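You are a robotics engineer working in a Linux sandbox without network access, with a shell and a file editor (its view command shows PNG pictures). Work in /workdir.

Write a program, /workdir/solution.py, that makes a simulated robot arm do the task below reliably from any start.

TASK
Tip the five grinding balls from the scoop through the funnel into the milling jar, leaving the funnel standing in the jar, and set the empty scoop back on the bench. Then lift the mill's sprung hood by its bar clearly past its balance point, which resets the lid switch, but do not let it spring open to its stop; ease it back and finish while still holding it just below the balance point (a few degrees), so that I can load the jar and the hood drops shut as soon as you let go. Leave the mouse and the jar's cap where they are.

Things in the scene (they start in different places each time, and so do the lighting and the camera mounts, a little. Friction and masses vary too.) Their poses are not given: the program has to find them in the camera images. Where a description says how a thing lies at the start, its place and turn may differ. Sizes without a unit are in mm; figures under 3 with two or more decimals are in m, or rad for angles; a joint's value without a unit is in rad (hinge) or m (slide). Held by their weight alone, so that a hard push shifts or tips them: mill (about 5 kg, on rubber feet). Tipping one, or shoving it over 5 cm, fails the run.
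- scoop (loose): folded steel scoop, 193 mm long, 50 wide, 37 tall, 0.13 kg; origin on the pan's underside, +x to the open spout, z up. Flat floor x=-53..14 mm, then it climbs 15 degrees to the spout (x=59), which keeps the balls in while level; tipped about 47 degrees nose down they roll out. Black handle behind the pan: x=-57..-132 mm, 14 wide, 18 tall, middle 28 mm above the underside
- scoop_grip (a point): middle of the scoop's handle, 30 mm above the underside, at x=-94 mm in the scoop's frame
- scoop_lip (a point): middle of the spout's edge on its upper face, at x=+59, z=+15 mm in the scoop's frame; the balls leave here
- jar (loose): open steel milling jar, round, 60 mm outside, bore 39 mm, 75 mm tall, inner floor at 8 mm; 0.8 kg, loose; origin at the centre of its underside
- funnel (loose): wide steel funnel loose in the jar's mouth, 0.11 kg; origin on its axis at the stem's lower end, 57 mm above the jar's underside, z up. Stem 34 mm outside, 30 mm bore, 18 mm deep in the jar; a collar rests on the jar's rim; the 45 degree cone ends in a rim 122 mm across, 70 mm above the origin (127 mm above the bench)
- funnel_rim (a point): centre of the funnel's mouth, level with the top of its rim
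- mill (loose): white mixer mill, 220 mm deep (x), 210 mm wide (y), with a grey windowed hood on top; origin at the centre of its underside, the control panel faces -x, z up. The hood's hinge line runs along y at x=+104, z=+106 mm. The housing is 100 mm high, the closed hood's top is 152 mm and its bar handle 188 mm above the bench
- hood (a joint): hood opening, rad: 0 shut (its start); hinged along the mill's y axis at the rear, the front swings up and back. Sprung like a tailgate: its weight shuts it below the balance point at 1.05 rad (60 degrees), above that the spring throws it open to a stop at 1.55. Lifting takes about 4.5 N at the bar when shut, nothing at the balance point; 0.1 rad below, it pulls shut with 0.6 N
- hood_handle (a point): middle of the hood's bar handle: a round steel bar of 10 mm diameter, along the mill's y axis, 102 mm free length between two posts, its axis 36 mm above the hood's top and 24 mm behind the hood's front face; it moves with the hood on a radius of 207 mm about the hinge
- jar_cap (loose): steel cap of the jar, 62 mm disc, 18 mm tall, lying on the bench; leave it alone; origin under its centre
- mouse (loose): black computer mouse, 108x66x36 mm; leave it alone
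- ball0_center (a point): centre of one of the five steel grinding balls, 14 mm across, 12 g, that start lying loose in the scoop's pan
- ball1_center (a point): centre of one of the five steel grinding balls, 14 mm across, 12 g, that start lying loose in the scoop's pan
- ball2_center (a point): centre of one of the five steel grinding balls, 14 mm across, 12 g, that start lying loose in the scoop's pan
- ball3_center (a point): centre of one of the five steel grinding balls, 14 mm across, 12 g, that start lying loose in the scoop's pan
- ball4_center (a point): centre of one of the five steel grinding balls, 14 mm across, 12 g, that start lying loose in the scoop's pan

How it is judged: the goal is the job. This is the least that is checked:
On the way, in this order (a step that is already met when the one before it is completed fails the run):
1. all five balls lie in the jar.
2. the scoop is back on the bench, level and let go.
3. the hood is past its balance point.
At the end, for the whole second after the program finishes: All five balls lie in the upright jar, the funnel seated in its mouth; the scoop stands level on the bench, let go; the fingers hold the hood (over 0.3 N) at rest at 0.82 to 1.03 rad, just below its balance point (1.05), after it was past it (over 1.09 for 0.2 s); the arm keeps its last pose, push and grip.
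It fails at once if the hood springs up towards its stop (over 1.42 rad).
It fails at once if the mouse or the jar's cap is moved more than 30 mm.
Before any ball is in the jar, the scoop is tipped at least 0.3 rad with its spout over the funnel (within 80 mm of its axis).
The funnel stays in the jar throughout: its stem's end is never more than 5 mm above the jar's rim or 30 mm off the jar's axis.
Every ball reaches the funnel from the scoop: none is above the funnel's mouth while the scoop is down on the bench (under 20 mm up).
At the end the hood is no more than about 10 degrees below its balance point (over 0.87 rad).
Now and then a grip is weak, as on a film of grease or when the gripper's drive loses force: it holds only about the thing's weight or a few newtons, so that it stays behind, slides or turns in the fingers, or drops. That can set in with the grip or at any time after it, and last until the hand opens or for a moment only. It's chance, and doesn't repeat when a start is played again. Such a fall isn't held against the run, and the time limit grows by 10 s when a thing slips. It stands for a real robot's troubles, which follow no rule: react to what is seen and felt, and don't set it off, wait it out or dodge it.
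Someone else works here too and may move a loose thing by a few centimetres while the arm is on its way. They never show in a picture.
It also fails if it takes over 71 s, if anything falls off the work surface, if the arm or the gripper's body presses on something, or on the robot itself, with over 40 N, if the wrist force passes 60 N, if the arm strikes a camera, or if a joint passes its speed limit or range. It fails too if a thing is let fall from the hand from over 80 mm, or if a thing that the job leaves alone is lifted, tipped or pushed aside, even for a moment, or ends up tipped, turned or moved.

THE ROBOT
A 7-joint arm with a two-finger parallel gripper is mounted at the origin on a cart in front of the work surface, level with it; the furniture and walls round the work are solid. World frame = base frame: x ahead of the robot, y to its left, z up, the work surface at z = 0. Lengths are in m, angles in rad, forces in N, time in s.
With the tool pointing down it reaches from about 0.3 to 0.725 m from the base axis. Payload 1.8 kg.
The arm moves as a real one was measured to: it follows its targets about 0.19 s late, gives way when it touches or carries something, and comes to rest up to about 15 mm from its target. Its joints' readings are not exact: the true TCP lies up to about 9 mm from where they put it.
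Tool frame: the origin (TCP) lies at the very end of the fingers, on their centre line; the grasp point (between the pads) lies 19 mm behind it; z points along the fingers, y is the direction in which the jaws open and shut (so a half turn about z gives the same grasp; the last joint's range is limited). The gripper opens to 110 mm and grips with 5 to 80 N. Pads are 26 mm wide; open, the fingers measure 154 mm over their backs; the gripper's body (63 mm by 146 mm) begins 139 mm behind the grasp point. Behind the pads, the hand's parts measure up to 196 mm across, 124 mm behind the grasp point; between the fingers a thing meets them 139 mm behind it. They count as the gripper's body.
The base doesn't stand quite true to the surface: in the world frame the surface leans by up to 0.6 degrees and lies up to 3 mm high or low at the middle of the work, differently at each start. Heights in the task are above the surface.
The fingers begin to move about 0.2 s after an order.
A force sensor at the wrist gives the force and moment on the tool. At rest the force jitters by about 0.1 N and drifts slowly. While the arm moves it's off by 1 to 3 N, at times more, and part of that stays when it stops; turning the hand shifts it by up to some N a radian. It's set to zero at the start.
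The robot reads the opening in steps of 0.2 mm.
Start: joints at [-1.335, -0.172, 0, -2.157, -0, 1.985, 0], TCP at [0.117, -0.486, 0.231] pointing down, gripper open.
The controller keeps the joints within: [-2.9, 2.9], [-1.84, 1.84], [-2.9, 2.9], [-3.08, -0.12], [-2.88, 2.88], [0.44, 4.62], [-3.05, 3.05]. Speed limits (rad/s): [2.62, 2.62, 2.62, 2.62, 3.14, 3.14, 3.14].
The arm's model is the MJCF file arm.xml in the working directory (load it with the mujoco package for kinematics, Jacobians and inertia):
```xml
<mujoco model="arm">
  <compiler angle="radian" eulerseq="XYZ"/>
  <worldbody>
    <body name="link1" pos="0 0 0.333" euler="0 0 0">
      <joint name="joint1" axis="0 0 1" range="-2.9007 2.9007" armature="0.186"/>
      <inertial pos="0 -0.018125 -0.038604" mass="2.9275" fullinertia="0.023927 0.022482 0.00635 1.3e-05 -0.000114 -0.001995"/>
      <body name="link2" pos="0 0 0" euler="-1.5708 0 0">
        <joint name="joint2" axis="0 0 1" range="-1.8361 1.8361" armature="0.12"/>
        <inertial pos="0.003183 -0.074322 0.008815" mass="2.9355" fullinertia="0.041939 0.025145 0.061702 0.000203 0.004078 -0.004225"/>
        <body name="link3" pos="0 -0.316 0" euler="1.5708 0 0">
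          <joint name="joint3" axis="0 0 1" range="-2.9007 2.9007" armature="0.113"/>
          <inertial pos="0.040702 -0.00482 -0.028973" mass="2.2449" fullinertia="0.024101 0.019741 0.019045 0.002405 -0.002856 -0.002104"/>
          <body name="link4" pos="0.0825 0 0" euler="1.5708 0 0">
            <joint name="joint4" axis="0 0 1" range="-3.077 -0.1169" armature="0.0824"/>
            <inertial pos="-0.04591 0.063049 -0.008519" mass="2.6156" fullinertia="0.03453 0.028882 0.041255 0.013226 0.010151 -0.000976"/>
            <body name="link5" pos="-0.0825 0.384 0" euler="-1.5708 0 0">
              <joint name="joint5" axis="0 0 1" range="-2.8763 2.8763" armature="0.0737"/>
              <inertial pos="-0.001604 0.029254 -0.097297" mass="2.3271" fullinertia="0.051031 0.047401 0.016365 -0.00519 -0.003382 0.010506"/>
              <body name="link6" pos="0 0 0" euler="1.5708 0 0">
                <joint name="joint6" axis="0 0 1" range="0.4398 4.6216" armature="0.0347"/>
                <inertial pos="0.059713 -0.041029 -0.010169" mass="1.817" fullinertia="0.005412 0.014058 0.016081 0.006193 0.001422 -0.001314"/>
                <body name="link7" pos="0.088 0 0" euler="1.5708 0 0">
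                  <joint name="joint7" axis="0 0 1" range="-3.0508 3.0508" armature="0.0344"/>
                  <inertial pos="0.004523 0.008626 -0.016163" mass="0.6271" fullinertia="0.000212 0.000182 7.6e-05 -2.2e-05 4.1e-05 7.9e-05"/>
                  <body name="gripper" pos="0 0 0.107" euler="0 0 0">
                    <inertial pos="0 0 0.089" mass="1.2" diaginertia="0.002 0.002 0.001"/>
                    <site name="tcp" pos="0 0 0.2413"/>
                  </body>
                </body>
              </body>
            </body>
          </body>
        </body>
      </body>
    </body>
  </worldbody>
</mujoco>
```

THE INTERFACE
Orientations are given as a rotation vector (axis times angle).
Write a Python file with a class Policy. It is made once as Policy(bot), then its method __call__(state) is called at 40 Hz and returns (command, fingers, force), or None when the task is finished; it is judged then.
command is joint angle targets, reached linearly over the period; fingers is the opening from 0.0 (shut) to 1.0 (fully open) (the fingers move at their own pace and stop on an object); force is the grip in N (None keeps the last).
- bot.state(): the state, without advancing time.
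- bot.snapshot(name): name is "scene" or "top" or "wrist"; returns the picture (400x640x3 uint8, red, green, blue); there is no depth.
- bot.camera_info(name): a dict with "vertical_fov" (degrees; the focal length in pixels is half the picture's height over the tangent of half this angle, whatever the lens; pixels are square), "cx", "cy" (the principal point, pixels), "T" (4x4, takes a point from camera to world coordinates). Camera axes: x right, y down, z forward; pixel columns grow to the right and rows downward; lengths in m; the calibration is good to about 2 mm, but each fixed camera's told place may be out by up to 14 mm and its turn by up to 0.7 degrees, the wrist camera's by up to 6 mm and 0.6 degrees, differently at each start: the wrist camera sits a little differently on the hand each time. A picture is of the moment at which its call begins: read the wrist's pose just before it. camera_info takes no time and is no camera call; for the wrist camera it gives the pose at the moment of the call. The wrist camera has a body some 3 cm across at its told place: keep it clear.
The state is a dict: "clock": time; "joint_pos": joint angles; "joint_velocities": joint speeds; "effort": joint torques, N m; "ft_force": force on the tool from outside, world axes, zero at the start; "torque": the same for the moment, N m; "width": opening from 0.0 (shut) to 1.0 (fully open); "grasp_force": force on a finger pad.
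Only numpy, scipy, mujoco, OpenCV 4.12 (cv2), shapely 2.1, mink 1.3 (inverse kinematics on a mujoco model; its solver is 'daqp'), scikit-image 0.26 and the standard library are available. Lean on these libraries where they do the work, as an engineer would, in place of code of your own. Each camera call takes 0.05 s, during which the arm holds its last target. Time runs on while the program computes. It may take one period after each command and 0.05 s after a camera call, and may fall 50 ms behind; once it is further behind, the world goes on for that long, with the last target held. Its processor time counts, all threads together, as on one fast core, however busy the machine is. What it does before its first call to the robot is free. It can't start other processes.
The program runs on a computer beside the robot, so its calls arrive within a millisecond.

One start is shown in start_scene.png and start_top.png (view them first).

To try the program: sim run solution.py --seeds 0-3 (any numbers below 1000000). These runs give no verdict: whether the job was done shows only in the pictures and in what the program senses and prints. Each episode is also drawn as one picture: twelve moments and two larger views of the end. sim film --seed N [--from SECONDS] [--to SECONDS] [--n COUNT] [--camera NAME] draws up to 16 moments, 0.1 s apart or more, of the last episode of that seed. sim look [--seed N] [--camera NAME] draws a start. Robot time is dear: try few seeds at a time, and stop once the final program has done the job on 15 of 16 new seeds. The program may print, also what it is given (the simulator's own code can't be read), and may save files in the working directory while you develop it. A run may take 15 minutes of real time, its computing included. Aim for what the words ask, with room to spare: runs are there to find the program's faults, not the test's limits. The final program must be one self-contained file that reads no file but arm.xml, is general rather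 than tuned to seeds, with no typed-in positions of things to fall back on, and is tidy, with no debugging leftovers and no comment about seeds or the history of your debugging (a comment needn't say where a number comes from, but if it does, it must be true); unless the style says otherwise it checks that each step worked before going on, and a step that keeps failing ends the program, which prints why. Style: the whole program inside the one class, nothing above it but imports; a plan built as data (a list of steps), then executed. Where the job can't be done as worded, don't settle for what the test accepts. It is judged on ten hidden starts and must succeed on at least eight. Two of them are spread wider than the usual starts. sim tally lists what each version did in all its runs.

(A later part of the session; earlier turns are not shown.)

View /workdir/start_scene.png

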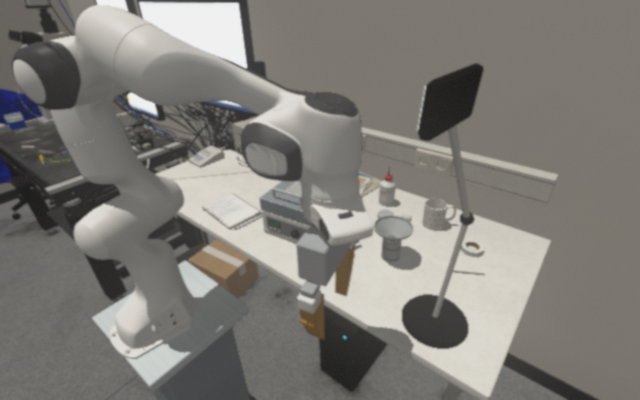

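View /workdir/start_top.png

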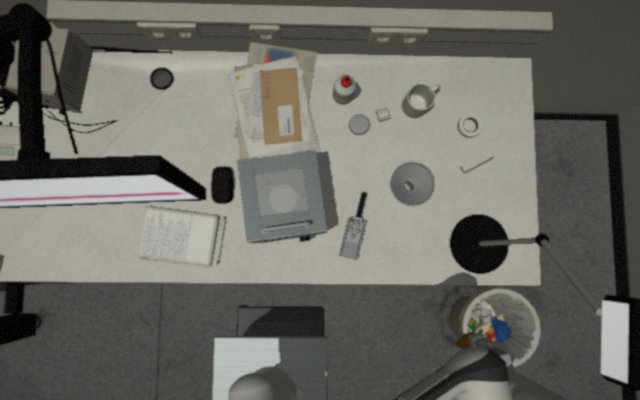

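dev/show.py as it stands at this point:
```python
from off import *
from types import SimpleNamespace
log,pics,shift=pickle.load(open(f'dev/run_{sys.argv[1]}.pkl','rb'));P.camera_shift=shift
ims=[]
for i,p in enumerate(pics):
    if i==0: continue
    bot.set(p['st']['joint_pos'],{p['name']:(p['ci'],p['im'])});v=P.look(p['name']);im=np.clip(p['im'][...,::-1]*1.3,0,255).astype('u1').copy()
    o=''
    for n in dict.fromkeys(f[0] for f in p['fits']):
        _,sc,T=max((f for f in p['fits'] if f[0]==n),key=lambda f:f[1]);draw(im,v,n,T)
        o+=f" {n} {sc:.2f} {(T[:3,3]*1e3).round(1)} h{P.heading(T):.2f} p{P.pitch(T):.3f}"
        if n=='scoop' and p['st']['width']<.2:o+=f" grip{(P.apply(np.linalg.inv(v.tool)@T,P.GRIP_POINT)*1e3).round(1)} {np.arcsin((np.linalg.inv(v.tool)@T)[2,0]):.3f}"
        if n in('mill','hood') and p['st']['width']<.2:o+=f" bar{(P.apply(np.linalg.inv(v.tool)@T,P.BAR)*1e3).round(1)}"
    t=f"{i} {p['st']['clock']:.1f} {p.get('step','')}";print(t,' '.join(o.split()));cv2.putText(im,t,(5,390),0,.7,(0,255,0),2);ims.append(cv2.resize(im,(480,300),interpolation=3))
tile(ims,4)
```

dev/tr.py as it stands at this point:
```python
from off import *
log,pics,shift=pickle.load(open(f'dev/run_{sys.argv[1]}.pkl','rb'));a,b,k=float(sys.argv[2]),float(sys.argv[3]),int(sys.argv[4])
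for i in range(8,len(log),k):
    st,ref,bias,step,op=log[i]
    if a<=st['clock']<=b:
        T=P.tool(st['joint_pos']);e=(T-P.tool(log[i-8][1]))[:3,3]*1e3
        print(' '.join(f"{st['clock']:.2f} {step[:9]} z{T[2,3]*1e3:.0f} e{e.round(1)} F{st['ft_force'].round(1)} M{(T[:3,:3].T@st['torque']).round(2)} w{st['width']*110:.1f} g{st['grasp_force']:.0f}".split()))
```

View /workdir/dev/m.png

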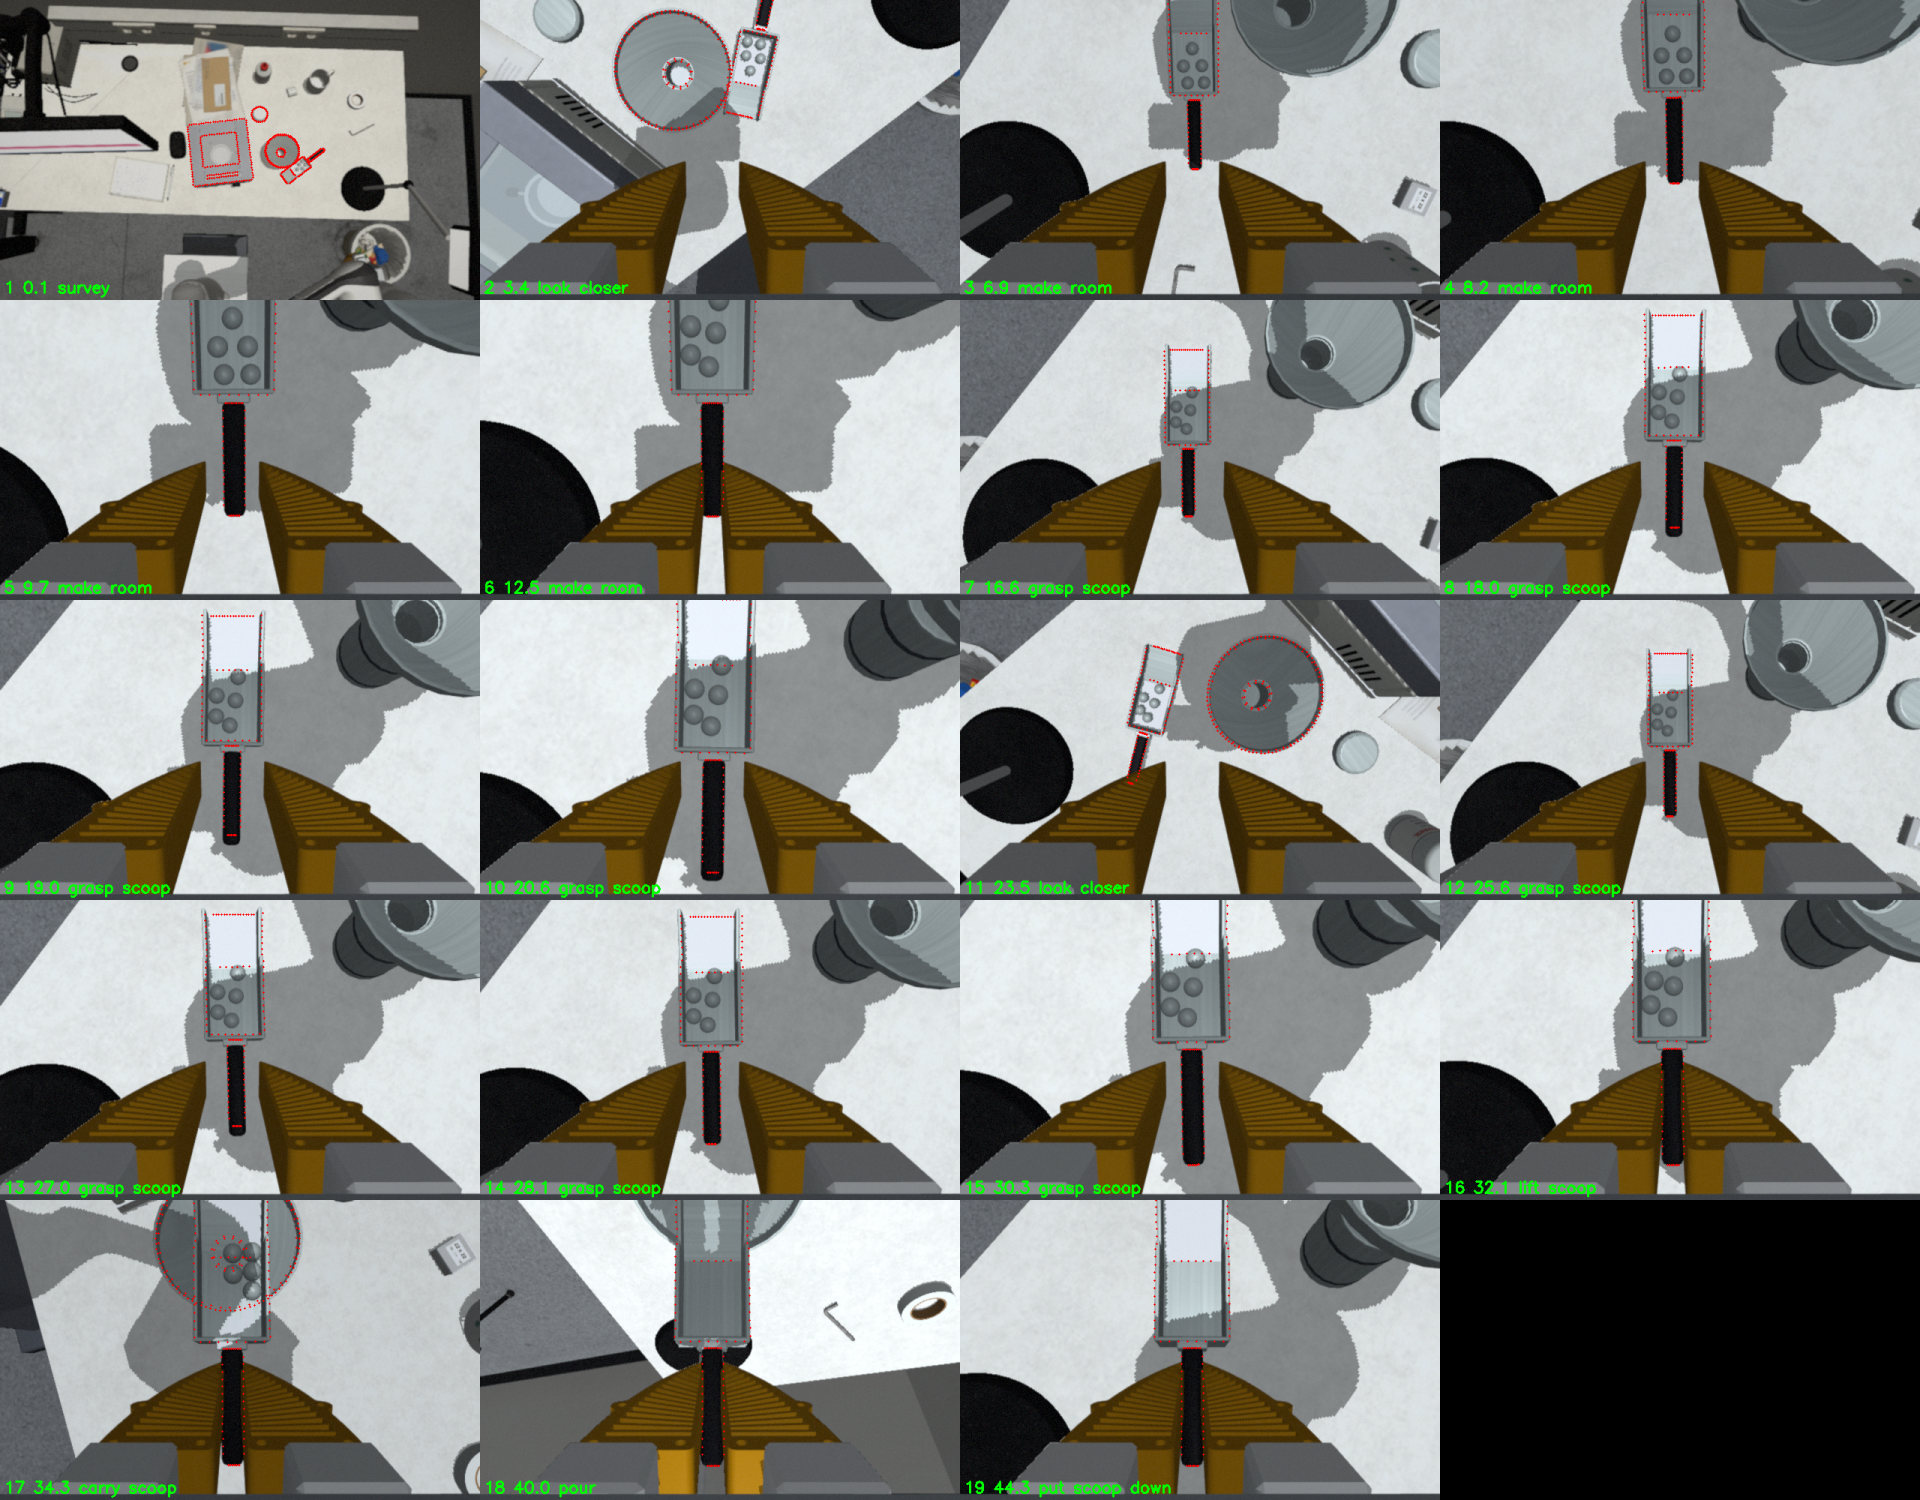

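```bash
cd /workdir; export OMP_NUM_THREADS=1; sed -i 's/log\[i-8\]/log[i-4]/' dev/tr.py; python dev/show.py 1; python dev/tr.py 1 9 16 6; sim film --seed 1 --from 14.5 --to 19 --n 16 --camera wrist
```

```text
1 0.1 survey scoop 0.72 [ 510.1 -268.8 0. ] h0.32 p-0.000 funnel 0.69 [ 567.6 -386.2 0. ] h0.00 p-0.000 mill 0.68 [487.5 -94.1 0. ] h0.21 p-0.000 cap 0.80 [ 698.9 -162.7 0. ] h0.00 p-0.000
2 3.4 look closer funnel 0.62 [ 578.4 -420.5 -2.7] h0.00 p-0.000 scoop 0.74 [ 520.8 -302.8 5.2] h0.31 p-0.000
3 5.6 grasp scoop scoop 0.76 [ 518.6 -299.9 2. ] h0.32 p-0.000
4 7.0 grasp scoop scoop 0.77 [ 519.3 -297.7 2.7] h0.32 p-0.000
5 8.5 grasp scoop scoop 0.78 [ 519.1 -296.6 1.7] h0.32 p-0.000
6 10.3 lift scoop scoop 0.73 [ 520.1 -297.6 26.9] h0.32 p-0.009 grip[ -0.1 0. -13.7] 0.194
7 14.3 carry scoop scoop 0.72 [ 594.4 -395.2 152.4] h-2.09 p0.002 grip[ -0.5 -0.2 -12.1] 0.201 funnel 0.75 [ 583.7 -414.5 4.5] h0.00 p-0.000
8 20.0 pour scoop 0.63 [ 614. -361.2 174.4] h-2.11 p1.085 grip[ 0.2 -0.3 -13.5] 0.294
9 26.3 put scoop down scoop 0.71 [ 519.4 -297.2 21.6] h0.32 p0.004 grip[ -0.1 0.1 -13.4] 0.297
10 30.7 inspect funnel 0.71 [ 578.7 -421.2 -9.7] h0.00 p-0.000 scoop 0.75 [ 524.2 -306.2 8.3] h0.29 p-0.000
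11 32.9 grasp bar mill 0.66 [ 502.7 -122.6 -0.1] h0.21 p-0.000
12 33.9 grasp bar mill 0.67 [ 502.3 -122.5 0.8] h0.21 p-0.000
13 35.5 grasp bar mill 0.65 [ 502.2 -120.2 1.9] h0.21 p-0.000
14 39.2 lift hood hood 0.65 [ 460.2 -132.8 100.2] h0.19 p0.746 bar[ 3.9 0.1 -14.9]
15 41.1 lift hood hood 0.69 [ 472.3 -128.7 166.1] h0.14 p1.203 bar[ 4.1 -1.2 -14.3]
16 43.4 ease hood back hood 0.65 [ 462.1 -131.5 131.3] h0.18 p0.959 bar[ 4. -1. -13.9]
9.12 grasp sco z17 e[0. 0.6 0.9] F[-0.2 0.6 1.8] M[-0.07 -0.48 -0.01] w11.3 g80
9.27 grasp sco z17 e[0. 0.6 0.9] F[-0. 0.7 1.7] M[-0.04 -0.43 -0.02] w11.3 g80
9.42 lift scoo z17 e[0. 0.6 0.9] F[-0.1 0.7 1.7] M[-0.05 -0.44 -0.01] w11.3 g80
9.57 lift scoo z17 e[0.1 0.5 0.1] F[ 0.4 0.6 -0.5] M[-0.06 -0.5 -0. ] w11.3 g80
9.72 lift scoo z19 e[ 0.1 -0.4 -5.1] F[ 0.2 0.7 -2. ] M[-0.01 -0.78 -0.01] w11.3 g80
9.87 lift scoo z24 e[ -0.9 -0.2 -10.6] F[ 0.2 0.5 -2.2] M[ 0.01 -0.8 -0.01] w11.3 g80
10.02 lift scoo z32 e[ -1.4 0.6 -11.2] F[-0. 1. -1.8] M[ 0.01 -0.79 -0.01] w11.3 g80
10.17 lift scoo z38 e[-0.4 0.5 -7.7] F[ 0.2 0.8 -1.1] M[-0.01 -0.75 -0.01] w11.3 g80
10.37 carry sco z43 e[ 1.4 -1. -3.3] F[ 0.1 0.5 -1.7] M[ 0.01 -0.8 -0.01] w11.3 g80
10.52 carry sco z45 e[ 1.6 -0.8 -1.6] F[ 0.3 0.3 -2.2] M[-0.01 -0.79 -0.02] w11.3 g80
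10.67 carry sco z50 e[-0.1 1.4 0.2] F[-0.2 0.8 -2.2] M[ 0.05 -0.8 -0.02] w11.3 g80
10.82 carry sco z58 e[-0.8 1.8 2. ] F[-0.2 1.4 -2.2] M[ 0.04 -0.77 -0.01] w11.3 g80
10.97 carry sco z69 e[-0.9 0.9 2.5] F[ 0.2 1. -1.4] M[ 0.02 -0.76 -0.01] w11.3 g80
11.12 carry sco z82 e[-0.8 -0. 1.6] F[ 0.2 0.5 -2. ] M[ 0. -0.78 -0.01] w11.3 g80
11.27 carry sco z97 e[-0.5 -0.2 0.2] F[ 0.3 0.7 -2.3] M[ 0.01 -0.78 -0.01] w11.3 g80
11.42 carry sco z116 e[ 0.1 0.1 -0.7] F[ 0.6 0.8 -3. ] M[ 0.02 -0.78 -0.01] w11.3 g80
11.57 carry sco z140 e[ 0.4 0.4 -0.7] F[ 0.1 0.4 -2.6] M[ 0.01 -0.78 -0.01] w11.3 g80
11.72 carry sco z163 e[ 0.1 0.5 -1.8] F[-0.2 -0. 0.7] M[ 0.07 -0.72 -0.03] w11.3 g80
11.87 carry sco z168 e[-0.7 0.7 -1.3] F[-1.4 0.4 -1.4] M[ 0. -0.88 -0.02] w11.3 g80
12.02 carry sco z170 e[-2.7 -0.3 1.5] F[ 1.4 0.1 -2.2] M[ 0.03 -0.75 -0.01] w11.3 g80
12.17 carry sco z172 e[-3.8 -0.2 3.1] F[-0. 1.2 -2.1] M[-0.02 -0.7 -0.02] w11.3 g80
12.32 carry sco z171 e[-3.7 0.3 3.1] F[ 0. 0.3 -2.7] M[ 0.03 -0.79 -0.01] w11.3 g80
12.47 carry sco z171 e[-2.1 0.6 2. ] F[-0.2 0.7 -1.1] M[-0. -0.66 -0. ] w11.3 g80
12.62 carry sco z169 e[-0.1 0.5 0.5] F[ 0.7 0.6 -1.5] M[ 0.03 -0.71 -0. ] w11.3 g80
12.77 carry sco z168 e[ 0.7 0.8 -0.5] F[-0.4 -0.5 -1.3] M[ 0.02 -0.69 0.01] w11.3 g80
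12.92 carry sco z168 e[ 0.7 0.3 -0.6] F[ 0.9 0.6 -1.1] M[ 0.05 -0.71 0.01] w11.3 g80
13.07 carry sco z169 e[ 0.5 -0.2 0. ] F[ 0.1 0.2 -1.7] M[ 0.02 -0.66 0.01] w11.3 g80
13.22 carry sco z169 e[ 0.4 -0.2 0.6] F[ 1.1 -0.1 -1.1] M[ 0.05 -0.69 0.01] w11.3 g80
13.37 carry sco z170 e[0.4 0.6 0.7] F[ 0.3 0.6 -1.5] M[ 0.06 -0.69 0.02] w11.3 g80
13.52 carry sco z169 e[0.4 0.8 0.6] F[ 0.1 0.1 -2.1] M[ 0.08 -0.69 0.02] w11.3 g80
13.67 carry sco z169 e[ 0. -0.2 0.4] F[ 0.8 0.3 -1.9] M[ 0.09 -0.7 0.02] w11.3 g80
13.82 carry sco z169 e[-0.4 -1.2 0.2] F[ 0.6 -0.5 -2.4] M[ 0.09 -0.71 0.02] w11.3 g80
13.97 carry sco z169 e[-0.5 -1.3 -0. ] F[-0.1 0.4 -1.9] M[ 0.09 -0.71 0.03] w11.3 g80
14.12 carry sco z169 e[-0.4 -1.3 -0.1] F[ 0.1 0.2 -2. ] M[ 0.06 -0.73 0.03] w11.3 g80
14.27 carry sco z169 e[-0.3 -1.4 -0. ] F[-0.3 0. -2. ] M[ 0.06 -0.69 0.02] w11.3 g80
14.58 pour z169 e[-0.3 -1.4 -0. ] F[-0.5 0.2 -2. ] M[ 0.07 -0.69 0.02] w11.3 g80
14.73 pour z169 e[-0.3 -1.3 0. ] F[-0.7 -0.5 -1.9] M[ 0.08 -0.6 0.01] w11.3 g80
14.88 pour z170 e[-0.3 -0.6 0.5] F[-0.2 -0.4 -1.3] M[ 0.07 -0.64 0.02] w11.3 g80
15.03 pour z171 e[ 0.1 -0.1 0.5] F[-0. -0.4 -1.9] M[ 0.08 -0.71 0.03] w11.3 g80
15.18 pour z172 e[ 0.3 -0.1 0.2] F[ 0. 0.3 -2.3] M[ 0.07 -0.78 0.03] w11.3 g80
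15.33 pour z172 e[ 0.1 -0.6 -0.1] F[ 0.2 0.4 -2.1] M[ 0.08 -0.82 0.02] w11.3 g80
15.48 pour z173 e[-0.2 -1.3 -0.1] F[ 0.3 -0. -1.7] M[ 0.14 -0.76 0.01] w11.3 g80
15.63 pour z173 e[-0.1 -1.1 -0.2] F[-0.4 -0.5 -2.2] M[ 0.08 -0.66 0.02] w11.3 g80
15.78 pour z172 e[ 0.5 1.8 -1. ] F[-0.3 0.3 -2.4] M[ 0.07 -0.71 0.02] w11.3 g80
15.93 pour z171 e[ 0.9 3.8 -2.2] F[-0.4 0.5 -1.8] M[ 0.05 -0.68 0.03] w11.3 g80
picture: /workdir/pics/part_0_1.png
```

View /workdir/pics/part_0_1.png

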